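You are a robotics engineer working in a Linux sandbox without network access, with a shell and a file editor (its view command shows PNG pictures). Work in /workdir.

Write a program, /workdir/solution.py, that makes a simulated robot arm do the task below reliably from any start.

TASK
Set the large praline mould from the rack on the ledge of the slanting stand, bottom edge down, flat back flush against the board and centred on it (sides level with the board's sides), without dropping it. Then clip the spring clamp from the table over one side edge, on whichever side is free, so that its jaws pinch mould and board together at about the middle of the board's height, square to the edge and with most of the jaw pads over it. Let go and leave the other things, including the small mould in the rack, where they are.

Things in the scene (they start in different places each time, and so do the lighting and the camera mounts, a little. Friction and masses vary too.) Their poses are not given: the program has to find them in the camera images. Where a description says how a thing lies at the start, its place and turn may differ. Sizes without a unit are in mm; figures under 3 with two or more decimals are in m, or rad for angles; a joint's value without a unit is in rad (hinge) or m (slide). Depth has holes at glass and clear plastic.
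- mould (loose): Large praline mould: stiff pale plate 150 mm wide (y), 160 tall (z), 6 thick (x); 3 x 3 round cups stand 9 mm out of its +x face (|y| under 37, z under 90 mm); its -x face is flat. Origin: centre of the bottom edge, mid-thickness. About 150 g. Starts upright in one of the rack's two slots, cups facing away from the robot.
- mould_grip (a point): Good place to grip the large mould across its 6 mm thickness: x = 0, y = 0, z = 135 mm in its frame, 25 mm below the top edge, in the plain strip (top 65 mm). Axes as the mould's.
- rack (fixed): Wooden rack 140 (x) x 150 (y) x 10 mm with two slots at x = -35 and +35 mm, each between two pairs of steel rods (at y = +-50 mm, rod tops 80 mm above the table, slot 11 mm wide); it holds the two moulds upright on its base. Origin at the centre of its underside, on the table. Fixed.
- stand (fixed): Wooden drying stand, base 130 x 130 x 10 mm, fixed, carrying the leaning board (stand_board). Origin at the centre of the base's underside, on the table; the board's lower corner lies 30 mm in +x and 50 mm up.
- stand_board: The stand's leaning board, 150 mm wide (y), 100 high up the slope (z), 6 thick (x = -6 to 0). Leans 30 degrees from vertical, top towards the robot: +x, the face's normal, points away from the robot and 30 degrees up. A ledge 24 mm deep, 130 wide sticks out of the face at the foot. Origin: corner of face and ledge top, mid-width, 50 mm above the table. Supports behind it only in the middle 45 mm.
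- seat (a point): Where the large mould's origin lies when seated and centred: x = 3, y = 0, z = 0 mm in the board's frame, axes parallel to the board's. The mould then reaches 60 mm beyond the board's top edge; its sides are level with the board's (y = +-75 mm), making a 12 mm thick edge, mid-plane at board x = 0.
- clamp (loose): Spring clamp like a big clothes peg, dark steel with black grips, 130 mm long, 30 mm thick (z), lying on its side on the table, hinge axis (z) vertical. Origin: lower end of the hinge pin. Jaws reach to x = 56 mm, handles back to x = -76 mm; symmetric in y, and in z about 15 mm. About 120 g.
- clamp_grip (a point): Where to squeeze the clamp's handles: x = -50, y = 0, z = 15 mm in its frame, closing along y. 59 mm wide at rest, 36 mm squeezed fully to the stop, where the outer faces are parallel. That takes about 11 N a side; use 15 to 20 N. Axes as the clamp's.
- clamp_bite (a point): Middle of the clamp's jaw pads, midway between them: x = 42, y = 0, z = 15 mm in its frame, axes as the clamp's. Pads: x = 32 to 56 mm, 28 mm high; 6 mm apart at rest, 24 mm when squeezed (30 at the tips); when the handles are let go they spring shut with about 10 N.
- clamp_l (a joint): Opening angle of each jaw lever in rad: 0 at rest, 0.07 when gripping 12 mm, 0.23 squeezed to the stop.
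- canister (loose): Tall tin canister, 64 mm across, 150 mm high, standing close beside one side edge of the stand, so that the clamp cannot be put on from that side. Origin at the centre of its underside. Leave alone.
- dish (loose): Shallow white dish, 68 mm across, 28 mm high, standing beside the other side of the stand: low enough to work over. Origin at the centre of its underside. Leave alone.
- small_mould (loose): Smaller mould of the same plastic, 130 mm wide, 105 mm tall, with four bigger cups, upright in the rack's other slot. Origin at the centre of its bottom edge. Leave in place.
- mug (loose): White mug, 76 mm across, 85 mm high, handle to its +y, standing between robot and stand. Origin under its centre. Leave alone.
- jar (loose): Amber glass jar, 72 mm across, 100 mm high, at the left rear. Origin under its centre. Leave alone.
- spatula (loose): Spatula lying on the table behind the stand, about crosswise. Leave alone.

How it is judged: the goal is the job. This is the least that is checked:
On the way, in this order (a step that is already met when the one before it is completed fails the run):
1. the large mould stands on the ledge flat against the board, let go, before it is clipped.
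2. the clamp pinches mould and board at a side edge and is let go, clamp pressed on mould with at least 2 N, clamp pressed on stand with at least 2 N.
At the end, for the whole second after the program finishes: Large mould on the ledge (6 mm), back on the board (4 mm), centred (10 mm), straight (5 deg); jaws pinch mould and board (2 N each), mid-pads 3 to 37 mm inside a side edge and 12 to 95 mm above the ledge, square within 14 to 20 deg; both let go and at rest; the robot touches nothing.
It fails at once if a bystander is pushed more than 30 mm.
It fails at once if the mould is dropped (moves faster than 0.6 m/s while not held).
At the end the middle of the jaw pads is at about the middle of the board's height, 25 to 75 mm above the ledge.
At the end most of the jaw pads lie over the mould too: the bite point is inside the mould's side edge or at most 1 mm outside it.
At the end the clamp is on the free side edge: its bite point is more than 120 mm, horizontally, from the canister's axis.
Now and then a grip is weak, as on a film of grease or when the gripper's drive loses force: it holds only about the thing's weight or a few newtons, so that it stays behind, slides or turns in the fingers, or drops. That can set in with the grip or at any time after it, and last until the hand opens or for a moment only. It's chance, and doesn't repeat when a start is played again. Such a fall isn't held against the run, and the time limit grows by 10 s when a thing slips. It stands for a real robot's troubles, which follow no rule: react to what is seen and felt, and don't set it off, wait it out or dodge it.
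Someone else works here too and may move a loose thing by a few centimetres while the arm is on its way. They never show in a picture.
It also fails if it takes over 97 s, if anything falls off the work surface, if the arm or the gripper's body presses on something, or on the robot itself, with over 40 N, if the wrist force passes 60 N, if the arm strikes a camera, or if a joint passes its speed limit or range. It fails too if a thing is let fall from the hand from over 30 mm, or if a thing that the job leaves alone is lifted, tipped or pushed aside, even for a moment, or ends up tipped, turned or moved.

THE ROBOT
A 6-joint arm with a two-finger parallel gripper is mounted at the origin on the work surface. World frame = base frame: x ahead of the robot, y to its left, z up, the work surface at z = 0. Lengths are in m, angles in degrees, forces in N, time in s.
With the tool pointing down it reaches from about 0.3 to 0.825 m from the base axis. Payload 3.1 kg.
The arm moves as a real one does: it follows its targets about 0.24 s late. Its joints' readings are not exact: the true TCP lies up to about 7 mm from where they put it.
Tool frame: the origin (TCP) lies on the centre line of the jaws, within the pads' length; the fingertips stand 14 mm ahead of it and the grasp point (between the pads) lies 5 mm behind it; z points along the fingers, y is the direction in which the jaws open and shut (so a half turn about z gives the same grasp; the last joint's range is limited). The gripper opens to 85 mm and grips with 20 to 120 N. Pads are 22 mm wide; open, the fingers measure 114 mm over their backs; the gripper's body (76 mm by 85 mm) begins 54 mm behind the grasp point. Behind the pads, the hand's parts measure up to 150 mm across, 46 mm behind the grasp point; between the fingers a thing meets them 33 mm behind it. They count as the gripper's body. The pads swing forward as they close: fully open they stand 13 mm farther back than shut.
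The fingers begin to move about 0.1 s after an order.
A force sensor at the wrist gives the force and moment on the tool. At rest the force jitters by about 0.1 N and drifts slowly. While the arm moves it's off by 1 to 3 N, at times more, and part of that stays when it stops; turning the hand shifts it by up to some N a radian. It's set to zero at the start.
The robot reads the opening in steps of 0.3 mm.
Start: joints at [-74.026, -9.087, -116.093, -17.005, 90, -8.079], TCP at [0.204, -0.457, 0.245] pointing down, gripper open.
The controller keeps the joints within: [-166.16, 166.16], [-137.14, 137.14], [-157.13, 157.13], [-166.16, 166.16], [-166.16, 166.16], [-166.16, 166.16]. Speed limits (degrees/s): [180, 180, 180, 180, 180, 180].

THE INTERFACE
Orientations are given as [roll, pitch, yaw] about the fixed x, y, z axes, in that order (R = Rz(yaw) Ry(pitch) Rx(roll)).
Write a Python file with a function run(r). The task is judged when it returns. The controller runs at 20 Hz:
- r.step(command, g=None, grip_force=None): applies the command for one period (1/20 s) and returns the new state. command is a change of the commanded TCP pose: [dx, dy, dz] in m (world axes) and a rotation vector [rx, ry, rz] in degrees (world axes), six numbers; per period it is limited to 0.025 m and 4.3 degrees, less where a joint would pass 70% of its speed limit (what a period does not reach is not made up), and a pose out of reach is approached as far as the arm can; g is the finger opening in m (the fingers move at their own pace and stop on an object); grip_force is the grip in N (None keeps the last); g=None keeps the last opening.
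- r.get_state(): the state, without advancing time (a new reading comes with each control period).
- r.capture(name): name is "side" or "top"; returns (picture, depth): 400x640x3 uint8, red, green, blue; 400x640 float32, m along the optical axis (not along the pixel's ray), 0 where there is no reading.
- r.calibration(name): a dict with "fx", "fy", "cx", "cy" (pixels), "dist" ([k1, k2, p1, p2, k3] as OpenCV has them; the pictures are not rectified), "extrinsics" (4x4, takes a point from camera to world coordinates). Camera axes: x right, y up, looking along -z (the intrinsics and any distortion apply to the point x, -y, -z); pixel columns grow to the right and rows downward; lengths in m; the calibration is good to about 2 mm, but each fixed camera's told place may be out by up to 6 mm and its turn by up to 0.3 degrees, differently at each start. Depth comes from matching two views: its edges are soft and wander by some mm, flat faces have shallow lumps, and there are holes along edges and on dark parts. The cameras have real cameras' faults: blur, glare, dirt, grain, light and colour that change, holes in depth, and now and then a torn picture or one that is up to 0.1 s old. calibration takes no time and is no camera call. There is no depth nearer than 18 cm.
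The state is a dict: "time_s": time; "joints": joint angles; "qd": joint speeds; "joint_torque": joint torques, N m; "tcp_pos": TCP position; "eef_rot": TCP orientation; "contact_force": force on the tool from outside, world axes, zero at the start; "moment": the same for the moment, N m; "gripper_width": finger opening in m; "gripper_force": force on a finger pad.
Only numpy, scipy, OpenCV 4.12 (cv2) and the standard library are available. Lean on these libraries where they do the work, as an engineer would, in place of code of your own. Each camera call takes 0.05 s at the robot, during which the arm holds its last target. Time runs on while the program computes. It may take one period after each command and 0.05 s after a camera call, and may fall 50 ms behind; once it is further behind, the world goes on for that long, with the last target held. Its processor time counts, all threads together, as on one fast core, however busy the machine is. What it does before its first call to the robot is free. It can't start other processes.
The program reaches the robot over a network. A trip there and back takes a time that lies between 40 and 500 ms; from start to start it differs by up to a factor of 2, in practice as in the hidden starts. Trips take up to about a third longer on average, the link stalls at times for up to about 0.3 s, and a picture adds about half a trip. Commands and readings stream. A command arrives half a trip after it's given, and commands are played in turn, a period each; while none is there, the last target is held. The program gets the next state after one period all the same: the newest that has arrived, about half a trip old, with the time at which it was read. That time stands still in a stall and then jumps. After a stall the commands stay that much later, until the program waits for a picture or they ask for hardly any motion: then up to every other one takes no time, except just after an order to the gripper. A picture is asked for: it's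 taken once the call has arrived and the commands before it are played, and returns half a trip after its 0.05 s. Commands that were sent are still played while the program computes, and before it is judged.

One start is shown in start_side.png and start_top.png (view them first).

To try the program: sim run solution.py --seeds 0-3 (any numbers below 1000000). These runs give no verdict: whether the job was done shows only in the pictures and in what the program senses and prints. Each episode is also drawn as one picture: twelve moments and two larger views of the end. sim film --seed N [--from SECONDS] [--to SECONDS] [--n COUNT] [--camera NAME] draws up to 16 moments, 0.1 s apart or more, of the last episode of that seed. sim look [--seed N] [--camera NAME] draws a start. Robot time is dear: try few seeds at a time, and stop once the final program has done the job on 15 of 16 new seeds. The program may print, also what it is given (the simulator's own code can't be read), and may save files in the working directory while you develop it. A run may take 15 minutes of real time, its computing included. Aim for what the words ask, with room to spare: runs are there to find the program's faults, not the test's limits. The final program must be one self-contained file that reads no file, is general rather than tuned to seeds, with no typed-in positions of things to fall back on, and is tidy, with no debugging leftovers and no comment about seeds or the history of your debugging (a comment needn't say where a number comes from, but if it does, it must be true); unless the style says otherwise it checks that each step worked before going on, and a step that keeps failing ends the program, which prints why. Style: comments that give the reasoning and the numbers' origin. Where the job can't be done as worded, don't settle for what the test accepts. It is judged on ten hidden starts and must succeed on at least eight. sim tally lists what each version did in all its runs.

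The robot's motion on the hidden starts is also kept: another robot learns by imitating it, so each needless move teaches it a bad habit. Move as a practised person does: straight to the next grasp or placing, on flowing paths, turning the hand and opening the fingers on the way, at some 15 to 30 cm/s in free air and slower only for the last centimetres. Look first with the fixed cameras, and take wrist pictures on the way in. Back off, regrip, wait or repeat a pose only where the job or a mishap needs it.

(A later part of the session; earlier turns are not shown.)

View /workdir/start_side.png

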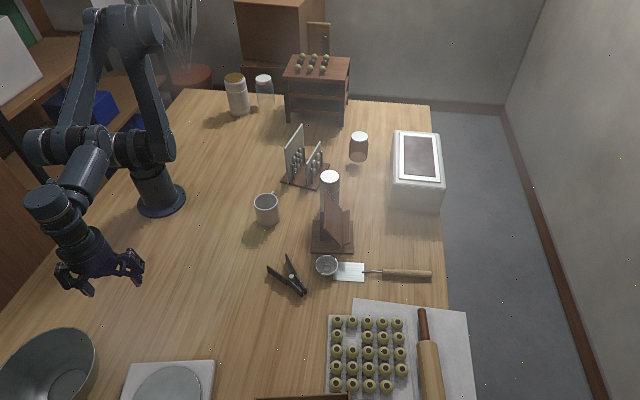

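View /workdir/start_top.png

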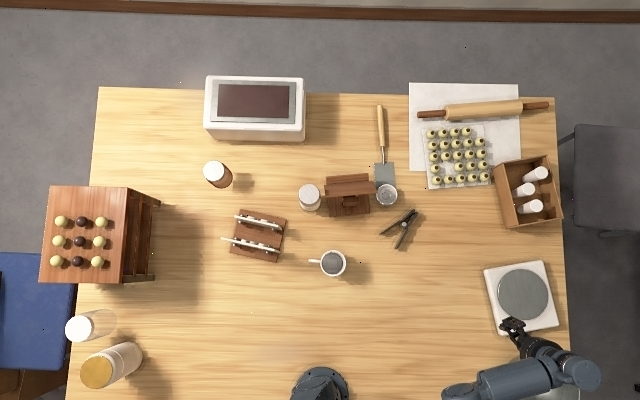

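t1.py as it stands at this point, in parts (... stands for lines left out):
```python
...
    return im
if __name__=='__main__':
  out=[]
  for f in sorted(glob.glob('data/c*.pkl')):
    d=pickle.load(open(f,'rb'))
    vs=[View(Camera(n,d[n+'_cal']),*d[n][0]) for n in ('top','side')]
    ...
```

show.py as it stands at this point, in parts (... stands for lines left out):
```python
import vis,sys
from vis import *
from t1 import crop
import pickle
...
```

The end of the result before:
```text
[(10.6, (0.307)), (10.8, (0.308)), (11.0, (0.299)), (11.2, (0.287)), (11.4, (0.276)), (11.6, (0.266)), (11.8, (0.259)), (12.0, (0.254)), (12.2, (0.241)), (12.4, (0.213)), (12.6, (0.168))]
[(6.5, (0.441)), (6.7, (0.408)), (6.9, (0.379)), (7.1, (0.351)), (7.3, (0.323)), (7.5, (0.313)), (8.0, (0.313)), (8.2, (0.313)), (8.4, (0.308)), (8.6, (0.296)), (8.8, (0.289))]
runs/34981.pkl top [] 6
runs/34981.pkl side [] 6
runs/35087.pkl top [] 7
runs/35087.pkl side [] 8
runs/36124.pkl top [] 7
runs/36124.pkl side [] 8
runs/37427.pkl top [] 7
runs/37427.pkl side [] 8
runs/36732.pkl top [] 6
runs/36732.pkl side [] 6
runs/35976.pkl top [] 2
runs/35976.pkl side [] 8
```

```bash
cd /workdir; cat > src.py <<'E'
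"""Seat the large praline mould on the slanting stand and clip it there with the spring clamp.

Depth finds the things roughly; their known edges, fitted to both colour pictures, place them
to a millimetre or two. Cameras and arm may disagree by 10 mm, more than the job allows, so
mould and clamp are each looked at once more in the hand, right by the stand, and moved by the
difference that is seen. The mould is then seated by touch.

Poses are 4x4 matrices in m and rad; helpers that take mm or degrees say so.
"""
import itertools

import cv2
import numpy as np
from scipy.optimize import least_squares
from scipy.spatial.transform import Rotation

cv2.setNumThreads(1)  # all threads' time counts, so more of them gain nothing
MM = 1e-3
DEG = np.pi / 180
inv = np.linalg.inv


# ---------------------------------------------------------------- poses

def pose(xyz=(0, 0, 0), rotvec=(0, 0, 0)):
    T = np.eye(4)
    T[:3, :3] = cv2.Rodrigues(np.asarray(rotvec, float))[0]
    T[:3, 3] = xyz
    return T


def shift(x=0, y=0, z=0):
    """A translation given in mm."""
    return pose(np.array([x, y, z]) * MM)


def turned(x=0, y=0, z=0):
    """A rotation given as a rotation vector in degrees."""
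    return pose(rotvec=np.array([x, y, z]) * DEG)


def on_table(x, y, yaw):
    return pose((x, y, 0), (0, 0, yaw))


def apply(T, points):
    return points @ T[:3, :3].T + T[:3, 3]


def nudged(T, d):
    """T moved by a translation and a rotation vector (six numbers) in its own axes."""
    return T @ pose(d[:3], d[3:])


def deviation(nominal, T):
    """T as seen from a nominal pose: position in mm, rotation vector in degrees."""
    D = inv(nominal) @ T
    return D[:3, 3] / MM, Rotation.from_matrix(D[:3, :3]).as_rotvec(degrees=True)


def sigma(mm, degrees):
    """Standard deviations of a pose along and about its own axes; 0 for what is known."""
    return np.r_[np.array(mm) * MM, np.array(degrees) * DEG]


# ---------------------------------------------------------------- shapes

def box(x, y, z, frame=np.eye(4)):
    """A box from its extents in mm."""
    lo, hi = np.sort([x, y, z], axis=1).T * MM
    return frame, lo, hi


def hidden(boxes, T, points, eye):
    """Which world points the boxes, placed at T, hide from the eye (ray-slab test)."""
    result = np.zeros(len(points), bool)
    for frame, lo, hi in boxes:
        back = inv(T @ frame)
        p = apply(back, points)
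        ray = apply(back, eye) - p + 1e-12
        # Shrunk a little, so that a box does not hide its own front edges.
        t0, t1 = (lo + 0.2 * MM - p) / ray, (hi - 0.2 * MM - p) / ray
        leave = np.maximum(t0, t1).min(1)
        result |= (np.minimum(t0, t1).max(1) < leave) & (leave > 0)
    return result


class Shape:
    """A thing as a union of boxes, with their edges cut into pieces of about 15 mm."""

    def __init__(self, boxes):
        self.boxes = boxes
        mids, spans, faces = [], [], []
        for (frame, lo, hi), along in itertools.product(boxes, range(3)):
            a, b = (along + 1) % 3, (along + 2) % 3
            length = hi[along] - lo[along]
            count = round(length / (15 * MM)) if length > 12 * MM else 0
            for sa, sb, i in itertools.product((-1, 1), (-1, 1), range(count)):
                p = np.empty(3)
                p[along] = lo[along] + (i + 0.5) * length / count
                p[a] = hi[a] if sa > 0 else lo[a]
                p[b] = hi[b] if sb > 0 else lo[b]
                mids.append(apply(frame, p))
                spans.append(frame[:3, along] * length / count)
                faces.append([sa * frame[:3, a], sb * frame[:3, b]])
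        self.mids, self.spans, self.faces = map(np.array, (mids, spans, faces))

    def strength(self, slope, pieces, normals, camera, T):
        """Edge strength from the colour's slope across the pieces: any change counts."""
        return np.linalg.norm(slope, axis=2)


class ClampShape(Shape):
    """The clamp at a lever angle. The bars' thickness and the pin's size were read off pictures.

    Shadows mimic its thin bars, so only edges of the right sense count: dark inside the bars'
    outline, bright inside the top of the hinge pin.
    """

    def __init__(self, angle):
        boxes = []
        for s in (-1, 1):  # the handles are parallel at 0.23 rad, the jaws at 0.07
            handle, jaw = (pose(rotvec=(0, 0, s * (angle - parallel))) for parallel in (0.23, 0.07))
            boxes += [box((-76, -2), (s * 12.5, s * 18), (0, 30), handle),
                      box((2, 56), (s * 8, s * 14), (0, 30), jaw)]
        super().__init__(boxes)
        turn = np.arange(0, 360, 30) * DEG
        radial = np.c_[np.cos(turn), np.sin(turn), 0 * turn]
        self.on_pin = np.arange(len(self.mids) + len(turn)) >= len(self.mids)
        self.mids = np.r_[self.mids, 8 * MM * radial + (0, 0, 31 * MM)]
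        self.spans = np.r_[self.spans, 7 * MM * np.cross((0, 0, 1), radial)]
        self.faces = np.r_[self.faces, np.stack([-radial, -radial], 1)]

    def strength(self, slope, pieces, normals, camera, T):
        points, faces = apply(T, self.mids[pieces]), self.faces[pieces] @ T[:3, :3].T
        facing = np.einsum("nfk,nk->nf", faces, camera.eye - points) > 0
        outline = (facing[:, 0] != facing[:, 1]) | self.on_pin[pieces]
        to_bright = camera.project(points + MM * faces.sum(1))[0] - camera.project(points)[0]
        sense = np.sign((to_bright * normals).sum(1)) * outline
        return np.maximum(slope.mean(2) * sense[:, None], 0)


BOARD = shift(30, 0, 50) @ turned(y=-30)  # in the stand's frame
STAND = Shape([box((-65, 65), (-65, 65), (0, 10)),
               box((-6, 0), (-75, 75), (0, 100), BOARD),
               box((0, 24), (-65, 65), (-6, 0), BOARD)])
MOULD = Shape([box((-3, 3), (-75, 75), (0, 160))])
RACK = Shape([box((-70, 70), (-75, 75), (0, 10))])
CLAMP, CLAMP_BITING, CLAMP_SQUEEZED = ClampShape(0), ClampShape(0.07), ClampShape(0.23)


# ---------------------------------------------------------------- cameras

class Camera:
    def __init__(self, cal):
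        self.K = np.array([[cal["fx"], 0, cal["cx"]], [0, cal["fy"], cal["cy"]], [0, 0, 1]])
        self.dist = np.array(cal["dist"], float)
        self.pose = np.array(cal["extrinsics"]) @ np.diag([1, -1, -1, 1])  # OpenCV's axes
        pixels = np.indices((640, 400), np.float32).T.reshape(-1, 1, 2)
        plane = cv2.undistortPoints(pixels, self.K, self.dist).reshape(400, 640, 2)
        self.rays = np.dstack([plane, np.ones((400, 640), np.float32)])

    @property
    def eye(self):
        return self.pose[:3, 3]

    def project(self, points, camera_pose=None):
        """Pixels and depths of world points (cv2.projectPoints spends its time on Jacobians)."""
        q = apply(inv(self.pose if camera_pose is None else camera_pose), points)
        x, y = q[..., 0] / q[..., 2], q[..., 1] / q[..., 2]
        k1, k2, p1, p2, k3 = self.dist
        r2 = x * x + y * y
        radial = 1 + r2 * (k1 + r2 * (k2 + r2 * k3))
        u = x * radial + 2 * p1 * x * y + p2 * (r2 + 2 * x * x)
        v = y * radial + 2 * p2 * x * y + p1 * (r2 + 2 * y * y)
        return np.stack([u, v], -1) * self.K.diagonal()[:2] + self.K[:2, 2], q[..., 2]


def sample(image, pixels):
    """Bilinear image values at an (n, m, 2) array of pixels."""
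    return cv2.remap(image, pixels.astype(np.float32), None, cv2.INTER_LINEAR,
                     borderMode=cv2.BORDER_REPLICATE)


class View:
    """One picture with its depth."""

    def __init__(self, camera, picture, depth):
        self.camera, self.depth = camera, depth
        # In log colours an edge is about as strong in a shadow as in full light.
        self.colour = cv2.log(picture.astype(np.float32) + 25)
        self.nearest = cv2.erode(np.where(depth > 0, depth, np.float32(np.inf)), np.ones((3, 3)))

    def gap(self, points):
        """How far behind each world point the seen surface lies; huge in a hole in the depth."""
        pixels, depth = self.camera.project(points)
        u, v = np.moveaxis(np.clip(np.round(pixels), 0, (639, 399)).astype(int), -1, 0)
        return self.nearest[v, u] - depth

    def shows(self, points):
        """False where something, such as the arm, stands well in front of the world points."""
        return self.gap(points) > -0.06

    def cloud(self):
        """World points, with the depth's bias and tilt taken out so that the table is at z = 0."""
        cam, have = self.camera, self.depth > 0
        rays, depth = cam.rays[have], self.depth[have]
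        world = rays @ cam.pose[:3, :3].T.astype(np.float32)
        # The table's error is fitted as a plane in inverse depth, dropping outliers by turns.
        few = slice(None, None, 23)
        table = (abs(cam.eye + world[few] * depth[few, None] - (0.5, 0, 0)) < (0.3, 0.5, 0.03)).all(1)
        A, error = rays[few][table], (-world[few, 2] / cam.eye[2] - 1 / depth[few])[table]
        keep = np.ones(len(A), bool)
        for _ in range(4):
            plane = np.linalg.lstsq(A[keep], error[keep], rcond=None)[0]
            miss = abs(A @ plane - error)
            keep = miss < 3 * np.median(miss)
        return cam.eye + world * (depth / (1 + depth * (rays @ plane)))[:, None]


# ---------------------------------------------------------------- rough search, on a map of the table

CELL = 4 * MM
MAP = np.stack(np.meshgrid(np.arange(0.16, 0.8, CELL), np.arange(-0.6, 0.6, CELL), indexing="ij"), -1)


def distance_from(T):
    return np.linalg.norm(MAP - T[:2, 3], axis=-1)


def height_map(points):
    """The highest point over each cell; small holes are filled, larger ones count as table."""
    cells = np.round((points[:, :2] - MAP[0, 0]) / CELL).astype(int)
    inside = ((cells >= 0) & (cells < MAP.shape[:2])).all(1)
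    heights = np.full(MAP.shape[:2], -1, np.float32)
    np.maximum.at(heights, tuple(cells[inside].T), points[inside, 2].astype(np.float32))
    heights = np.where(heights > -1, heights, cv2.dilate(heights, np.ones((3, 3))))
    return np.where(heights > -1, heights, 0)


def search(image, template, radius, yaws, allowed=True):
    """Score (up to 1) and pose of the best match of template(x_mm, y_mm), at yaws in degrees."""
    n = round(radius / CELL)
    gx, gy = np.mgrid[-n:n + 1, -n:n + 1] * CELL / MM
    padded = cv2.copyMakeBorder(image.astype(np.float32), n, n, n, n, cv2.BORDER_CONSTANT)
    variance = cv2.blur(padded ** 2, gx.shape) - cv2.blur(padded, gx.shape) ** 2
    variation = np.sqrt(np.maximum(variance, 0))[n:-n, n:-n]
    best = (-1, None)
    for yaw in np.radians(yaws):
        c, s = np.cos(yaw), np.sin(yaw)
        patch = cv2.GaussianBlur(template(c * gx + s * gy, c * gy - s * gx).astype(np.float32), (0, 0), 0.8)
        # Normalised correlation, with a floor so that a faint likeness on bare table scores low.
        score = cv2.matchTemplate(padded, patch - patch.mean(), cv2.TM_CCORR) * allowed / (
            patch.size * patch.std() * np.maximum(variation, 0.7 * patch.std()))
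        at = np.unravel_index(score.argmax(), score.shape)
        if score[at] > best[0]:
            best = (score[at], on_table(*MAP[at], yaw))
    return best


def find_stand(heights):
    def template(x, y):  # as the soft depth shows it, a few mm larger to the front
        board = (abs(y) < 75) & (x > -21) & (x < 34)
        ledge = (abs(y) < 65) & (x >= 34) & (x < 58)
        support = (abs(y) < 22) & (x > -40) & (x <= -21)
        base = np.maximum(abs(x), abs(y)) < 65
        return np.select([board, ledge, support, base], [np.minimum(106 - 1.6 * x, 135), 58, 100, 10]) * MM
    return search(np.where(heights < 0.2, heights, 0), template, 0.072, range(-45, 46, 5))


def find_canister(heights, stand):
    lid = abs(heights - 0.15) < 0.012
    return search(lid, lambda x, y: np.hypot(x, y) < 32, 0.04, [0], distance_from(stand) < 0.2)


def find_mould(heights, stand, canister):
    """By its top edge, 170 mm up in the rack: nothing else so tall is long and thin."""
    tall = (abs(heights - 0.16) < 0.03) & (distance_from(stand) > 0.09) & (distance_from(canister) > 0.045)
    score, T = search(tall, lambda x, y: (abs(x) < 6) & (abs(y) < 72), 0.088, range(-60, 61, 4))
    return score, T @ shift(z=10)


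def find_rack(heights, mould):
    """The rack's centre is midway to the small mould, 70 mm before or behind the large one."""
    x = max((-70, 70), key=lambda x: np.percentile(heights[distance_from(mould @ shift(x)) < 0.025], 90))
    return mould @ shift(x / 2, 0, -10)


def find_clamp(top, heights):
    """A V on the table that is both raised a little and darker than what lies round it."""
    def template(x, y):
        x = x - 10  # centred on the clamp's length, not on its hinge
        handles = (abs(abs(y) - 15.5 + 0.234 * x) < 4) & (x > -72) & (x < 0)
        return handles | (abs(x - 25) < 31) & (abs(y) < 12)
    pixels = top.camera.project(np.dstack([MAP, np.full(heights.shape, 0.02)]))[0]
    dark = cv2.morphologyEx(sample(top.colour, pixels).mean(2), cv2.MORPH_BLACKHAT, np.ones((11, 11)))
    low = cv2.dilate(heights, np.ones((5, 5))) < 0.05
    cue = (np.clip(dark / 0.5, 0, 1) + np.clip(heights / 0.02, 0, 1)) * low
    score, T = search(cue, template, 0.072, range(0, 360, 10))
    return score, T @ shift(10)


# ---------------------------------------------------------------- fine fits, to edges in the pictures

class Edges:
    """The edge pieces of a placed shape that a view shows, and the contrast across each."""

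    STEP = 0.5  # pixels between samples across an edge

    def __init__(self, view, shape, T, reach, others=()):
        self.camera = cam = view.camera
        points = apply(T, shape.mids)
        pixels = cam.project(points)[0]
        span = cam.project(apply(T, shape.mids + shape.spans))[0] - pixels
        length = np.linalg.norm(span, axis=1)
        seen = view.shows(points) & (length > 1.5)
        for other, place in [(shape, T), *others]:
            seen &= ~hidden(other.boxes, place, points, cam.eye)
        self.points, self.pixels, span = shape.mids[seen], pixels[seen], span[seen]
        self.normals = span[:, ::-1] * (1, -1) / length[seen, None]
        across = np.arange(-reach - self.STEP, reach + 1.5 * self.STEP, self.STEP)
        self.offsets = across[1:-1]
        self.contrast = np.zeros((0, len(self.offsets)))
        if seen.any():
            line = self.pixels[:, None] + across[:, None] * self.normals[:, None]
            profile = np.mean([sample(view.colour, line + f * span[:, None])
                               for f in (-0.4, -0.2, 0, 0.2, 0.4)], 0)
            slope = shape.strength(profile[:, 2:] - profile[:, :-2], seen, self.normals, cam, T)
            # Saturating at 1, so that many fair edges outvote a few glaring ones.
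            self.contrast = slope / (slope + 0.25)

    def moved(self, T, camera_pose=None):
        """How far each piece moves across itself, in pixels, if the shape is at T instead."""
        pixels = self.camera.project(apply(T, self.points), camera_pose)[0]
        return ((pixels - self.pixels) * self.normals).sum(1)

    def peaks(self):
        """Sub-pixel offset and height of each piece's likeliest peak of contrast."""
        c, rows = self.contrast, np.arange(len(self.contrast))
        mid = c[:, 1:-1]
        worth = mid * ((mid >= c[:, :-2]) & (mid > c[:, 2:])) * np.exp(-0.5 * self.offsets[1:-1] ** 2)
        k = worth.argmax(1) + 1
        before, at, after = c[rows, k - 1], c[rows, k], c[rows, k + 1]
        fraction = np.clip(0.5 * (before - after) / np.minimum(before - 2 * at + after, -1e-6), -1, 1)
        return self.offsets[k] + fraction * self.STEP, at * (worth.max(1) > 0)


def align(views, shape, T, spread, others, reach):
    """The pose near T that lays the shape's edges on the most contrast, and that contrast's mean.

    The search is by the cross-entropy method: the two edges of a 6 mm plate are only 2 pixels
    apart, and a local fit would often take one for the other.
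    """
    axes = np.diag(spread)[spread > 0]
    edges = [Edges(view, shape, T, reach, others) for view in views]
    contrast = np.vstack([e.contrast for e in edges]).astype(np.float32)
    if len(contrast) < 6:
        return T, 0.0
    gain = np.array([np.concatenate([e.moved(nudged(T, axis / 10)) for e in edges]) * 10 for axis in axes])
    rows = np.arange(len(contrast), dtype=np.float32)
    rng = np.random.default_rng(0)
    mean, cov = np.zeros(len(axes)), np.eye(len(axes))
    for count in (1000, 400, 250, 150, 150, 150):
        trials = rng.multivariate_normal(mean, cov, count)
        columns = ((trials @ gain + reach) / Edges.STEP).astype(np.float32)
        total = cv2.remap(contrast, columns, np.tile(rows, (count, 1)), cv2.INTER_CUBIC).sum(1)
        elite = np.argsort(0.25 * (trials ** 2).sum(1) - total)[:20]
        mean, cov = trials[elite[:5]].mean(0), np.cov(trials[elite].T) + 1e-4 * np.eye(len(axes))
    # The 10 extra pieces in the mean keep a lucky match of a few edges from winning.
    return nudged(T, mean @ axes), total[elite[0]] / (len(rows) + 10)


def locate(views, shape, starts, spread, others=()):
    """The best fit from several starting poses, refined along its own edges, and its contrast."""
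    fits = sorted((align(views, shape, T, spread, others, 9) for T in starts), key=lambda fit: -fit[1])
    return max((align(views, shape, T, spread / 2, others, 5) for T, _ in fits[:2]), key=lambda fit: fit[1])


def register(views, things):
    """Correct the cameras' poses so that both pictures agree; returns the things' poses.

    things: (shape, rough pose, spread). Each is first matched in each picture alone, since the
    told camera poses can disagree by 15 mm. One least-squares fit of all poses then explains
    all matches, with the told poses as priors.
    """
    priors = [view.camera.pose for view in views] + [T for _, T, _ in things]
    # For the cameras, half of the 6 mm and 0.3 degrees that they may be out by.
    spreads = np.array([sigma([3] * 3, [0.15] * 3)] * len(views) + [spread for *_, spread in things])
    free = spreads > 0

    def poses(x):
        d = np.zeros(spreads.shape)
        d[free] = x * spreads[free]
        return [nudged(T, di) for T, di in zip(priors, d)]

    def residuals(x, matches):
        T = poses(x)
        miss = np.concatenate([(e.moved(T[k], T[i]) - offset) * weight for i, k, e, offset, weight in matches])
        # A Cauchy loss with a scale of 0.3 pixels, on the matches but not on the priors.
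        return np.r_[np.sign(miss) * np.sqrt(np.log1p((miss / 0.3) ** 2)), x]

    x = np.zeros(free.sum())
    for alone in (True, False):
        matches = []
        for i, view in enumerate(views):
            for k, (shape, _, spread) in enumerate(things, len(views)):
                T = locate([view], shape, [priors[k]], spread)[0] if alone else poses(x)[k]
                edges = Edges(view, shape, T, 2)
                matches.append((i, k, edges, *edges.peaks()))
        x = least_squares(residuals, x, args=(matches,), max_nfev=8).x
        for view, T in zip(views, poses(x)):
            view.camera.pose = T
    return poses(x)[len(views):]


def mould_is_at(views, T):
    """Whether the depth shows the mould's top strip: the bare board fits its edges too."""
    strip = apply(T, np.array([(0, y, z) for y in range(-60, 61, 10) for z in (115, 130, 145)]) * MM)
    gap = np.concatenate([view.gap(strip) for view in views])
    return (abs(gap) < 0.025).sum() > 2 * ((gap > 0.025) & (gap < 1)).sum() + 3


# ---------------------------------------------------------------- the arm

PERIOD = 0.05
SPEED = 0.26  # m/s, in free air
TURN_SPEED = 72 * DEG  # per s; the controller's cap is 86 degrees
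DOWN = turned(x=180)
# The arm's given start, which is the controller's first target; its yaw is joint 1 minus joint 6.
START = shift(204, -457, 245) @ turned(z=-74.026 + 8.079) @ DOWN


def coords(T):
    """A hand pose as position, two tilts and a yaw.

    A straight line in these never passes through a yaw of 180 degrees, where joint 6 has its gap.
    """
    return np.r_[T[:3, 3], Rotation.from_matrix((T @ DOWN)[:3, :3]).as_euler("XYZ")]


def from_coords(c):
    return pose(c[:3], Rotation.from_euler("XYZ", c[3:]).as_rotvec()) @ DOWN


def azimuth(T):
    return np.arctan2(T[1, 3], T[0, 3])


def joint1(T):
    """Joint 1 for a hand that points down: the wrist is set off 70 mm to the side."""
    return azimuth(T) - np.arcsin(0.07 / np.hypot(*T[:2, 3]))


def arm_boxes(T):
    """Open fingers, hand and last link for a hand at T; lengths fitted to the joint readings."""
    link = pose(T[:3, 3], (0, 0, joint1(T)))
    return [box((-20, 20), (-75, 75), (-95, 0), T), box((-42, 42), (-42, 42), (-265, -55), T),
            box((-260, 0), (-45, 45), (175, 265), link)]


def stroke(a, b, speed=SPEED):
    """Steps, one a period, of a straight move from pose a to b, with smooth ramps."""
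    delta = coords(b) - coords(a)
    cruise = max(np.linalg.norm(delta[:3]) / speed, np.linalg.norm(delta[3:]) / TURN_SPEED)
    ramp = np.hanning(round(np.clip(cruise, 0.25, 0.5) / PERIOD) + 2)[1:-1]
    profile = np.convolve(np.ones(int(cruise / PERIOD) + 1), ramp)
    return np.outer(profile / profile.sum(), delta) if abs(delta).max() > 1e-6 else np.zeros((0, 6))


def overlaid(*parts):
    """The sum of strokes, each given as (first period, steps): this rounds the corners."""
    total = np.zeros((max(at + len(steps) for at, steps in parts), 6))
    for at, steps in parts:
        total[at:at + len(steps)] += steps
    return total


def periods_within(steps, distance):
    """How many of the first steps stay within a distance."""
    return int((np.linalg.norm(np.cumsum(steps[:, :3], 0), axis=1) <= distance).sum())


def backed(T, height):
    """The hand pose T, drawn back along the fingers until the TCP is at least at a height."""
    return T @ pose((0, 0, max(height - T[2, 3], 0) / T[2, 2]))


class Arm:
    def __init__(self, robot):
        self.robot = robot
        self.opening = self.squeeze = None
        # The first reading falls some 5 mm short of the given start. That is an offset in the
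        # joint readings, so it turns with the base; all poses here are corrected for it.
        self.offset = START[:3, 3] - self.state["tcp_pos"]
        self.sent = START
        self.target = self.bias(START) @ START

    def bias(self, T):
        return pose(apply(on_table(0, 0, azimuth(T) - azimuth(START)), self.offset))

    @property
    def state(self):
        return self.robot.get_state()

    @property
    def tcp(self):
        state = self.state
        T = pose(state["tcp_pos"], Rotation.from_euler("xyz", state["eef_rot"], degrees=True).as_rotvec())
        return self.bias(T) @ T

    @property
    def lag(self):
        return np.linalg.norm((self.tcp - self.target)[:3, 3])

    @property
    def width(self):
        return self.state["gripper_width"]

    @property
    def firm(self):
        return self.state["gripper_force"] > 14  # 70% of the least grip that can be ordered

    @property
    def wrench(self):
        state = self.state
        return np.r_[state["contact_force"], state["moment"]]

    def send(self, T):
        raw = inv(self.bias(T)) @ T
        turn = Rotation.from_matrix(raw[:3, :3] @ self.sent[:3, :3].T).as_rotvec(degrees=True)
        self.robot.step(np.r_[(raw - self.sent)[:3, 3], turn], self.opening, self.squeeze)
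        self.target, self.sent = T, raw

    def wait(self, seconds, until=lambda: False):
        """Hold the target for at most so long; True if the condition came about."""
        for _ in range(round(seconds / PERIOD)):
            if until():
                return True
            self.send(self.target)
        return until()

    def follow(self, steps, stop=lambda: False):
        """Play the steps; False if the stop condition cut them short."""
        for c in coords(self.target) + np.cumsum(steps, 0):
            self.send(from_coords(c))
            if stop():
                return False
        return True

    def move(self, T, speed=SPEED, stop=lambda: False):
        return self.follow(stroke(self.target, T, speed), stop)

    def travel(self, goal, height, leave, arrive, stop=lambda: False, speed=SPEED):
        """Back off to a height, cross, and come in along the fingers, as one flowing path.

        The crossing, with all of the turning, starts once the hand has backed off by `leave`
        and ends while it has `arrive` still to go; that last stretch is made at `speed`.
        """
        out, over = backed(self.target, height), backed(goal, height)
        up, across, down = stroke(self.target, out), stroke(out, over), stroke(over, goal, speed)
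        cross_at = periods_within(up, leave)
        down_at = cross_at + max(len(across) - len(down) + periods_within(down[::-1], arrive), 0)
        return self.follow(overlaid((0, up), (cross_at, across), (down_at, down)), stop)

    def blocked(self, limit):
        """A stop condition: the push along the fingers has grown by a limit, in N, since now."""
        before = self.wrench[:3]
        return lambda: (before - self.wrench[:3]) @ self.target[:3, 2] > limit

    def relent(self):
        """Take back the part of the target that the arm has not yet reached."""
        self.move(self.tcp)

    def grip(self, squeeze, width, clear):
        """Close on something of a known width, with a second try from `clear`; True if firm."""
        for _ in range(2):
            self.opening, self.squeeze = 0.0, squeeze
            if self.wait(1.0, lambda: self.firm and abs(self.width - width) < 2.5 * MM):
                return True
            self.release(clear)
        return False

    def release(self, opening, clear=None):
        """Open, and wait until the fingers are `clear` apart (by default, nearly there)."""
        self.opening = opening
        self.wait(1.0, lambda: self.width > (clear or opening - 4 * MM))


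# ---------------------------------------------------------------- the job

MOULD_GRIP = shift(z=130) @ turned(z=-90) @ DOWN  # the TCP lies 5 mm beyond the grasp point
MOULD_SQUEEZE = 24  # N: holds its 1.5 N easily, yet lets it slide before the wrist's 60 N
# Deep, with the fingertips 5 mm off the table, and nearer the hinge than the named grip: as the
# fingers open only the spring presses on them, and on a longer lever the clamp's jaws droop.
CLAMP_GRIP = shift(-38, 0, 17)
CLAMP_SQUEEZE = 20  # N
SQUEEZED = 35 * MM  # the opening that is read with the handles at their stop
BITE = shift(42, 0, 15)
BITE_DEPTH = 17  # mm inside the edge: the pads are wholly on from 10, the tips meet the cups at 24
ENTRY = 200  # mm above the ledge: the jaws are then 25 mm above the mould's top edge
CARRY = 0.245  # TCP height at which the hand and the clamp clear the seated mould (0.19)
CARRY_MOULD = 0.325  # TCP height at which the mould's foot clears the canister by 45 mm
# The least mean contrast that counts as seen: true fits mostly give half as much again, or more.
SEEN_MOULD, SEEN_CLAMP = 0.25, 0.16


class Mishap(Exception):
    """A step went wrong; the hand is empty, and another try makes sense."""


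class GiveUp(Exception):
    """The job cannot go on."""


class Job:
    def __init__(self, robot):
        self.robot, self.arm = robot, Arm(robot)
        self.cameras = {name: Camera(robot.calibration(name)) for name in ("top", "side")}
        self.survey()

    def run(self):
        for _ in range(6):
            try:
                if not self.is_seated(self.mould):
                    self.seat_mould()
                return self.clip()
            except Mishap as mishap:
                print("Mishap:", mishap)
            if self.arm.state["time_s"] > 82:  # a try takes some 12 of the 97 s
                raise GiveUp("no time for another try")
        raise GiveUp("too many mishaps")

    # -------- looking

    def look(self, names=("top", "side")):
        return [View(self.cameras[name], *self.robot.capture(name)) for name in names]

    def look_at_rest(self):
        """Pictures of what the hand holds, and the TCP pose that goes with them."""
        self.arm.wait(1.0, lambda: self.arm.lag < 3 * MM)
        return self.look(), self.arm.tcp

    def survey(self):
        """Find everything, and make the two cameras agree on it."""
        for _ in range(3):
            views = self.look()
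            from_top, from_side = (height_map(view.cloud()) for view in views)
            heights = np.maximum(from_top, from_side)
            s1, stand = find_stand(from_top)
            s2, canister = find_canister(from_top, stand)
            s3, mould = find_mould(heights, stand, canister)
            s4, clamp = find_clamp(views[0], from_top)
            if min(s1, s2, s3, s4) > 0.5:
                break
        else:
            raise GiveUp("stand, canister, mould and clamp are not all to be seen")
        upright = sigma((7, 7, 0), (0, 0, 3))
        self.stand, self.mould, rack, self.clamp = register(views, [
            (STAND, stand, upright), (MOULD, mould, sigma((7, 7, 0), (0, 1, 3))),
            (RACK, find_rack(heights, mould), upright), (CLAMP, clamp, upright)])
        self.board = self.stand @ BOARD
        self.seat = self.board @ shift(3)
        self.free_side = -np.sign((inv(self.stand) @ canister)[1, 3])
        self.bite_height = self.roomy_height(rack @ shift(-35 * np.sign((inv(rack) @ self.mould)[0, 3])))
        self.aside = backed(rack @ DOWN, 0.3)
        self.first_side_view = views[1]
        # The obstacles for the clamp's part of the job: without the arm, with the mould seated.
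        heights[(heights > 0.3) | (distance_from(START) < 0.12)] = 0
        for y in range(-70, 71, 10):
            heights[distance_from(self.seat @ shift(0, y, 145)) < 0.015] = 0.19
        self.heights = heights
        note('scene',fmt(self.stand)[[0,1,5]],fmt(self.mould)[[0,1,5]],fmt(self.clamp)[[0,1,5]],self.free_side,np.round([s1,s2,s3,s4],2),self.bite_height,S=self.stand,M=self.mould,K=self.clamp,Rk=rack,cams=[c.pose for c in self.cameras.values()]) #D

    def headroom(self, T, radius):
        """The height at T from which something of that radius can climb away at 45 degrees."""
        return (self.heights - np.maximum(distance_from(T) - radius, 0)).max() + 0.025

    def scenery(self):
        return [(STAND, self.stand), (MOULD, self.mould)]

    def approach(self, hover, height, arrive):
        """Take the empty hand to a hover pose: by way of the height, unless it is close by."""
        close = np.linalg.norm((hover - self.arm.target)[:2, 3]) < 0.1
        self.arm.travel(hover, hover[2, 3] if close else height, 0.05, arrive)

    # -------- the mould

    def is_seated(self, mould):
        (x, y, z), turn = deviation(self.seat, mould)
        return abs(x) < 3.5 and abs(y) < 6 and abs(z) < 4.5 and np.linalg.norm(turn) < 4

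    def see_mould(self, views, place):
        """The mould resting at a place, maybe slid sideways or with its foot out; or None."""
        starts = [place @ shift(y=y) for y in (0, -22, 22)] + [place @ shift(10) @ turned(y=-6)]
        mould, contrast = locate(views, MOULD, starts, sigma((2, 7, 1), (0.3, 1.2, 0.7)), [(STAND, self.stand)])
        note('mould',fmt(inv(place)@mould),'%.2f'%contrast,mould_is_at(views, mould),T=mould,shape='MOULD') #D
        return mould if contrast > SEEN_MOULD and mould_is_at(views, mould) else None

    def find_mould_again(self, views, places):
        """Update the mould's pose from the first place where it is; one more look if need be."""
        for again in (False, True):
            views = self.look() if again else views
            for place in places:
                mould = self.see_mould(views, place)
                if mould is not None:
                    self.mould = mould
                    return
        raise GiveUp("the mould is neither in the rack nor on the stand, and lying flat it is too wide to grip")

    def grip_mould(self):
        arm = self.arm
        arm.opening = 45 * MM
        self.approach(self.mould @ shift(z=75) @ MOULD_GRIP, 0.215, 0.03)
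        # It may have been moved meanwhile. The hand now hides it from above.
        self.find_mould_again(self.look(["side"]), [self.mould])
        if not arm.move(self.mould @ MOULD_GRIP, 0.14, arm.blocked(10)):
            arm.relent()
            raise Mishap("a finger struck the mould")
        arm.wait(0.6, lambda: arm.lag < 15 * MM)  # the rest is made up before the fingers touch
        if not arm.grip(MOULD_SQUEEZE, 6 * MM, 30 * MM):
            raise Mishap("no firm grip on the mould")

    def mould_is_lost(self):
        return self.arm.width < 3 * MM

    def carry_mould(self):
        """Take the mould to just above its seat, unless it slips out on the way."""
        arm, picked = self.arm, self.arm.target

        def weak_in_slot():
            return not arm.firm and arm.target[2, 3] < picked[2, 3] + 0.06

        # Until the cameras have checked it, it keeps 12 mm off the board and the canister's side.
        hover = self.seat @ shift(12, 12 * self.free_side, 40) @ MOULD_GRIP
        height = CARRY_MOULD if self.mould[2, 3] < 0.03 else 0  # no lift if it is on the ledge already
        # 100 mm of lift frees it from the 70 mm rods.
        done = arm.travel(hover, height, 0.1, 0.11, lambda: self.mould_is_lost() or weak_in_slot())
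        if not done and not self.mould_is_lost():
            arm.move(picked, 0.05, arm.blocked(6))
            arm.wait(0.3)
            arm.release(45 * MM)
            raise Mishap("the grip on the mould went weak, so it was set down again")

    def see_held_mould(self):
        """The hand's pose in the mould's frame as the cameras see it, or None if it is lost.

        This takes in their offset from the arm as well as any sliding in the fingers.
        """
        for _ in range(3):
            if self.mould_is_lost():
                return None
            views, tcp = self.look_at_rest()
            starts = [tcp @ turned(y=swing) @ inv(MOULD_GRIP) @ shift(z=-slid)
                      for slid, swing in ((0, 0), (15, 0), (30, 0), (10, -8), (10, 8))]
            mould, contrast = locate(views, MOULD, starts, sigma((4, 5, 6), (2, 1, 0.5)), [(STAND, self.stand)])
            note('held',fmt(MOULD_GRIP@inv(tcp)@mould),'%.2f'%contrast,T=mould,shape='MOULD') #D
            if contrast > SEEN_MOULD and mould_is_at(views, mould):
                return inv(mould) @ tcp
        raise GiveUp("the mould in the hand is not to be seen")

    def feel_for_seat(self, at_rest):
        """Creep towards the board and down the slope, each way until it is felt; True if both are."""
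        arm = self.arm
        normal, across, slope = self.board[:3, :3].T
        ways = {"board": normal, "ledge": slope}
        for _ in range(26):  # 16 mm at 12 mm/s
            load = arm.wrench - at_rest
            # The foot is 0.35 m from the sensor, so 0.7 N on the board shows clearly as a moment.
            felt = {"board": -load[3:] @ across > 0.25, "ledge": load[:3] @ slope > 3}
            step = np.zeros(3)
            for name, way in list(ways.items()):
                if felt[name]:  # the target leads the arm: take the lead back
                    step += way * ((arm.tcp - arm.target)[:3, 3] @ way)
                    del ways[name]
                    note(name,load) #D
                else:
                    step -= way * 12 * MM * PERIOD
            arm.send(pose(step) @ arm.target)
            if not ways:
                return True
        return False

    def seat_mould(self):
        arm = self.arm
        self.grip_mould()
        self.carry_mould()
        grip = self.see_held_mould()
        if grip is not None:
            at_rest = arm.wrench
            # Foot first, by 2 degrees: pressed on at the grip, which is above the board's top
            # edge, the foot would lever off the board.
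            arm.move(self.seat @ shift(3, 0, 7) @ turned(y=2) @ grip, 0.1)
            if not self.feel_for_seat(at_rest):
                # A weak grip slides instead of pressing, so ask the cameras.
                grip = self.see_held_mould()
                if grip is not None and abs(deviation(self.seat, arm.tcp @ inv(grip))[0][2]) > 10:
                    raise GiveUp("the mould does not come to rest on the ledge")
        if self.mould_is_lost():
            arm.release(45 * MM)
            self.find_mould_again(self.look(), [self.seat, self.mould])
            raise Mishap("the mould slipped from the fingers")
        note('release',fmt(inv(self.seat)@arm.tcp@inv(grip))) #D
        arm.release(85 * MM, clear=14 * MM)
        self.mould = self.seat  # checked in the next pictures, before the clamp is taken

    # -------- the clamp

    def clip_pose(self, height):
        """The clamp on the free side edge with its bite so many mm above the ledge."""
        side = self.free_side
        return self.board @ shift(0, side * (75 - BITE_DEPTH), height) @ turned(z=-90 * side) @ inv(BITE)

    def roomy_height(self, small_mould):
        """The bite's height: mid-board, or up to 15 mm more if the hand would brush the small mould."""
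        top_edge = np.linspace((3, -70, 115), (3, 70, 115), 29) * MM
        x, y, z = apply(inv(self.clip_pose(50) @ CLAMP_GRIP) @ small_mould, top_edge).T / MM
        # How far behind the TCP the hand, 64 mm open, comes within 6 mm of such a point.
        room = np.interp(abs(y) - 6, (47, 65, 70), (25, 45, 90))
        return 50 + np.clip((z - room)[(abs(x) < 28) & (abs(y) < 76)].max(initial=0), 0, 15)

    def choose_clamp_grip(self):
        """Of the two ways round, the one with less turning that keeps joint 6 well in range."""
        def cost(grip):
            pick = self.clamp @ grip
            yaws = [coords(T)[5] for T in (self.arm.target, pick, self.clip_pose(ENTRY) @ grip)]
            return abs(np.diff(yaws)).sum() + 100 * (abs(joint1(pick) - yaws[1]) > 145 * DEG)
        return min((CLAMP_GRIP @ turned(z=z) @ DOWN for z in (0, 180)), key=cost)

    def lookout(self, grasp):
        """A hover pose, as near above the grasp as can be, that leaves the clamp in view."""
        points = apply(self.clamp, CLAMP.mids[::3])
        top, side = self.cameras["top"].eye, self.cameras["side"].eye
        from_side = self.first_side_view.shows(points) & ~hidden(MOULD.boxes, self.seat, points, side)
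        options = []
        for away, way in [(0, 0), *itertools.product((35, 70), np.arange(0, 360, 45) * DEG)]:
            T = shift(away * np.cos(way), away * np.sin(way), 55) @ grasp
            arm = arm_boxes(T)
            seen = ((~hidden(arm, np.eye(4), points, top)).mean()
                    + 0.7 * (from_side & ~hidden(arm, np.eye(4), points, side)).mean())
            if away == 0 or np.hypot(*T[:2, 3]) > 0.36:  # nearer the base, joint 3 folds up
                options.append((max(0.75 - seen, 0) + away / 300, T))
        note('lookout',np.round([o[0] for o in options],2)) #D
        best = min(options, key=lambda option: option[0])[1]
        return backed(best, self.headroom(best, 0.075))

    def see_clamp_on_table(self, views):
        """The clamp within a few centimetres of where it last lay, or None."""
        starts = [self.clamp] + [self.clamp @ shift(28 * np.cos(way), 28 * np.sin(way))
                                 for way in np.arange(0, 360, 45) * DEG]
        clamp, contrast = locate(views, CLAMP, starts, sigma((8, 8, 0), (0, 0, 6)), self.scenery())
        note('clamp',fmt(inv(self.clamp)@clamp),'%.2f'%contrast,T=clamp,shape='CLAMP') #D
        return clamp if contrast > SEEN_CLAMP else None

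    def see_clamp_on_board(self, views, heights):
        """The clamp biting near one of the heights, or None. It can only slide and turn in the plane."""
        starts = [self.clip_pose(height) @ BITE @ turned(y=droop) @ inv(BITE)
                  for height in heights for droop in (-15, 0, 15)]
        clamp, contrast = locate(views, CLAMP_BITING, starts, sigma((5, 1, 6), (0, 6, 0)), self.scenery())
        gap = np.concatenate([view.gap(apply(clamp, CLAMP_BITING.mids)) for view in views])
        there = (abs(gap) < 0.03).sum() > ((gap > 0.03) & (gap < 1)).sum()
        note('onboard',fmt(inv(self.clip_pose(50)@BITE)@clamp@BITE),'%.2f'%contrast,(abs(gap) < 0.03).sum(),((gap > 0.03) & (gap < 1)).sum(),T=clamp,shape='CLAMP_BITING') #D
        return clamp if there and contrast > SEEN_CLAMP else None

    def find_clamp_again(self):
        """Search the table and the free edge for it; if the arm hides it, move aside first."""
        arm = self.arm
        arm.opening = 85 * MM
        for aside in (False, True):
            if aside:
                arm.travel(self.aside, self.aside[2, 3], 0.12, 0)
            else:
                arm.move(backed(arm.target, CARRY))
            arm.wait(0.6)  # for the arm, and a falling clamp, to come to rest
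            views = self.look()
            score, self.clamp = find_clamp(views[0], height_map(views[0].cloud()))
            note('again',score) #D
            clamp = self.see_clamp_on_table(views) if score > 0.55 else None
            if clamp is None:
                clamp = self.see_clamp_on_board(views, range(20, 150, 20))
            if clamp is not None:
                self.clamp = clamp
                return
        raise GiveUp("the clamp is neither on the board nor lying on its side in the open")

    def grip_clamp(self):
        """Squeeze the clamp open where it is; returns the hand's pose in the clamp's frame."""
        arm = self.arm
        arm.opening = 85 * MM
        grip = self.choose_clamp_grip()
        lying = self.clamp[2, 3] < 0.01
        hover = self.lookout(self.clamp @ grip) if lying else self.clamp @ shift(z=55) @ grip
        self.approach(hover, CARRY, max(self.headroom(hover, 0.075) - hover[2, 3], 0.01))
        # One look serves to check the seated mould and to see if the clamp has been moved.
        views = self.look()
        self.find_mould_again(views, [self.seat])
        if lying:
            if not self.is_seated(self.mould):
                raise Mishap("the mould is not seated squarely")
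            clamp = self.see_clamp_on_table(views)
            if clamp is None:
                self.find_clamp_again()
                raise Mishap("the clamp was not where it had been")
            self.clamp = clamp
        # The open fingertips come level with the handles 13 mm above the grasp; they are over
        # it well before. The pads swing 4 mm forward as they squeeze, so the hand rises with them.
        grasp = self.clamp @ grip
        if not arm.travel(grasp @ shift(z=3), arm.target[2, 3], 0, 0.04, arm.blocked(10), 0.09):
            arm.relent()
            raise Mishap("a finger struck the clamp")
        arm.wait(0.6, lambda: arm.lag < 18 * MM)
        arm.opening, arm.squeeze = 0.0, CLAMP_SQUEEZE
        arm.move(grasp)
        if not arm.grip(CLAMP_SQUEEZE, SQUEEZED, 80 * MM):
            raise Mishap("no firm grip on the clamp")
        return grip

    def clamp_is_slack(self):
        """Gone from the fingers, or forcing them open."""
        return abs(self.arm.width - SQUEEZED) > 6 * MM

    def see_held_clamp(self, grip):
        """The hand's pose in the clamp's frame as the cameras see it, or None if it is badly held."""
        for _ in range(2):
            if self.clamp_is_slack():
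                return None
            views, tcp = self.look_at_rest()
            pivot = tcp @ inv(grip) @ CLAMP_GRIP
            starts = [pivot @ turned(y=droop) @ inv(CLAMP_GRIP) for droop in (0, -12, 12, 25, 40, 55, 70)]
            clamp, contrast = locate(views, CLAMP_SQUEEZED, starts, sigma((5, 4, 4), (0.5, 4, 0.5)), self.scenery())
            note('heldclamp',fmt(inv(BITE)@grip@inv(tcp)@clamp@BITE),'%.2f'%contrast,fmt(inv(clamp)@tcp)[:3],T=clamp,shape='CLAMP_SQUEEZED') #D
            if contrast > SEEN_CLAMP:
                # The hand can make up for 25 degrees, and must stay clear of the mould's edge.
                seen = inv(clamp) @ tcp
                return seen if seen[2, 2] < -np.cos(25 * DEG) and seen[0, 3] < -22 * MM else None
        return None

    def put_clamp_back(self, picked):
        """Lay a badly held clamp down where it came from; the table levels it if it droops."""
        arm = self.arm

        def gone():
            return arm.width < SQUEEZED - 6 * MM

        if not gone() and np.linalg.norm((arm.target - picked)[:2, 3]) > 0.02:
            arm.travel(picked @ shift(z=-100), CARRY, 0.12, 0.05, gone)
        if not gone():
            blocked = arm.blocked(12)
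            if not arm.move(picked, 0.08, lambda: gone() or blocked()):
                arm.relent()
            arm.wait(0.3)
        arm.release(85 * MM)
        self.find_clamp_again()
        raise Mishap("the clamp slipped in the fingers")

    def slide_on(self, grip):
        """Slide the open jaws down the edge, from above the mould; True once they are seen in place.

        From above, unlike from the side, a touch cannot push the mould off centre, and the hand
        keeps out of the rack's way.
        """
        arm, goal = self.arm, self.clip_pose(self.bite_height)
        grip = self.see_held_clamp(grip)
        for _ in range(3):
            if grip is None:
                return False
            blocked = arm.blocked(15)
            arm.travel(goal @ grip, arm.target[2, 3], 0, 0.105, lambda: self.clamp_is_slack() or blocked(), 0.15)
            if blocked():
                arm.relent()
            if arm.width > SQUEEZED + 6 * MM and (inv(self.board) @ arm.tcp)[2, 3] < 0.13:
                # The jaws have sprung shut on the board, which holds the clamp for a fresh grip.
                arm.release(64 * MM)
                arm.grip(CLAMP_SQUEEZE, SQUEEZED, 64 * MM)
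            grip = self.see_held_clamp(grip)
            if grip is not None:
                (x, _, z), turn = deviation(goal @ BITE, arm.tcp @ inv(grip) @ BITE)
                if abs(x) < 6 and abs(z) < 12 and abs(turn[1]) < 8:
                    return True
        return False

    def clip(self):
        arm = self.arm
        grip = self.grip_clamp()
        picked = arm.target
        leave = self.headroom(picked, 0.1) - picked[2, 3] + 0.02  # the jaws reach 95 mm from the TCP
        if not (arm.travel(self.clip_pose(ENTRY) @ grip, CARRY, leave, 0.02, self.clamp_is_slack)
                and self.slide_on(grip)):
            self.put_clamp_back(picked)
        # At full speed, which leaves the jaws no time to droop; the handles spread to 50 mm.
        arm.release(64 * MM, clear=54 * MM)
        arm.move(arm.target @ shift(z=-90))
        views = self.look()
        self.clamp = self.see_clamp_on_board(views, [self.bite_height])
        if self.clamp is None:
            self.find_clamp_again()
        self.find_mould_again(views, [self.seat])
        (x, _, z), turn = deviation(self.clip_pose(50) @ BITE, self.clamp @ BITE)
        if not (abs(x) < 12 and abs(z) < 22 and np.linalg.norm(turn) < 13):
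            raise Mishap("the clamp is not squarely on the middle of the edge")
        if not self.is_seated(self.mould):
            raise GiveUp("the mould has shifted under the clamp")
        print(f"Clipped {BITE_DEPTH + x:.0f} mm inside the edge and {50 + z:.0f} mm above the ledge, "
              f"{np.linalg.norm(turn):.0f} degrees off square.")


def run(r):
    try:
        Job(r).run()
    except GiveUp as reason:
        print("Stopped:", reason)
E
sed -i 's/^def fmt(T).*/def twist(T): return np.r_[T[:3,3],Rotation.from_matrix(T[:3,:3]).as_rotvec()]\n&/' devtail.py
cat > mk.sh <<'E'
cat src.py devtail.py > dev.py; grep -v '#D$' src.py > solution.py
E
sh mk.sh
sed -i 's/^from vis import \*/from dev import */; s/^import vis,sys/import dev as vis,sys/; s/Camera(n,d/Camera(d/' show.py t1.py
cat > t8.py <<'E'
# offline: survey on stills, and recovery of the clamp from a wrong prior
import dev,glob,time
from show import *
dev.note=lambda *a,**k:None
class Fake:
    def __init__(s,d): s.d=d
    def get_state(s): return s.d['state']
    def calibration(s,n): return s.d[n+'_cal']
    def capture(s,n): return s.d[n][0]
rng=np.random.default_rng(1)
for f in sorted(glob.glob('data/c*.pkl')):
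    d=pickle.load(open(f,'rb')); t=time.process_time(); j=Job(Fake(d)); t=time.process_time()-t
    vs=j.look(); K=j.clamp; g=j.choose_clamp_grip(); t2=time.process_time(); L=j.lookout(K@g); t2=time.process_time()-t2
    errs=[]
    t3=time.process_time()
    for v in (vs[:1],vs[1:]):
      for i in range(4):
        a=rng.uniform(0,7); r=rng.uniform(10,45); j.clamp=K@shift(r*np.cos(a),r*np.sin(a))@turned(z=rng.uniform(-12,12))
        T=j.see_clamp_on_table(v); errs.append(-1 if T is None else round(np.linalg.norm(deviation(K@g,T@g)[0])))
    print(f[5:12],'%.2f %.3f %.3f'%(t,t2,(time.process_time()-t3)/8),'h%.0f'%j.bite_height,((L-K@g)[:3,3]*1e3).round(),'%.2f'%j.headroom(K@g,.1),errs,j.see_mould(vs,j.seat) is None,j.see_mould(vs[1:],j.mould) is not None,j.see_clamp_on_board(vs,range(20,150,20)) is None)
E
OMP_NUM_THREADS=1 python3 t8.py
```

```text
c0_868. 0.40 0.005 0.038 h50 [25. 25. 73.] 0.13 [0, 1, 1, 1, 2, 2, 2, 2] True True True
c1_869. 0.39 0.004 0.037 h50 [  0.  35. 105.] 0.18 [0, 1, 0, 0, 3, 3, 3, 2] True True True
c2_865. 0.38 0.004 0.037 h50 [  0.  35. 102.] 0.18 [1, 1, 1, 1, 1, 1, 2, 1] True True True
c3_866. 0.40 0.005 0.038 h50 [ 0.  0. 89.] 0.13 [-1, -1, -1, -1, 2, 1, 2, 2] True True True
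c_34661 0.38 0.005 0.037 h50 [  0.   0. 163.] 0.20 [1, 1, 0, 0, 2, 3, 3, 2] True True True
c_35087 0.37 0.005 0.039 h50 [  0.   0. 109.] 0.14 [0, 0, 0, 0, 22, 3, 2, 2] True True True
c_35677 0.37 0.004 0.038 h50 [ 0.  0. 89.] 0.13 [1, 1, 1, 1, 1, 1, 1, 1] True True True
c_35723 0.37 0.005 0.040 h50 [ 0.  0. 65.] 0.11 [0, 0, 0, 0, 0, 0, 0, 0] True True True
c_35976 0.37 0.004 0.036 h50 [25. 25. 92.] 0.10 [1, 1, 1, 1, 2, 2, 2, 2] True True True
c_36018 0.36 0.004 0.036 h50 [ 0. 35. 97.] 0.16 [0, 0, 0, 0, 1, 1, 0, 1] True True True
c_36072 0.36 0.004 0.037 h50 [ 0. 35. 84.] 0.09 [1, 1, 1, 1, 1, 1, 1, 0] True True True
c_36940 0.36 0.004 0.036 h50 [  0.  35. 145.] 0.15 [1, 1, 1, 1, 1, 1, 1, 1] True True True
c_37046 0.36 0.004 0.037 h50 [ 0.  0. 97.] 0.14 [1, 1, 1, 0, 1, 1, 1, 1] True True True
c_38096 0.37 0.004 0.038 h50 [ 0.  0. 64.] 0.11 [1, 1, 1, 1, 1, 1, 1, 1] True True True
c_38176 0.36 0.004 0.037 h50 [ 0.  0. 55.] 0.06 [1, 1, 1, 0, 1, 1, 0, 0] True True True
c_38338 0.37 0.004 0.037 h50 [ 0.  0. 55.] 0.07 [0, 0, 0, 0, 0, 0, 0, 0] True True True
c_38410 0.37 0.004 0.037 h50 [ 0.  0. 55.] 0.09 [1, 1, 1, 1, 1, 1, 0, 1] True True True
c_38662 0.38 0.004 0.041 h50 [ 0.  0. 55.] 0.08 [0, 0, 0, 0, 0, 1, 0, 0] True True True
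c_38693 0.38 0.005 0.038 h50 [  0.   0. 218.] 0.25 [1, 1, 1, 1, 1, 1, 1, 1] True True True
c_38782 0.37 0.004 0.038 h50 [ 0.  0. 55.] 0.06 [1, 0, 0, 0, 0, 0, 3, 1] True True True
```

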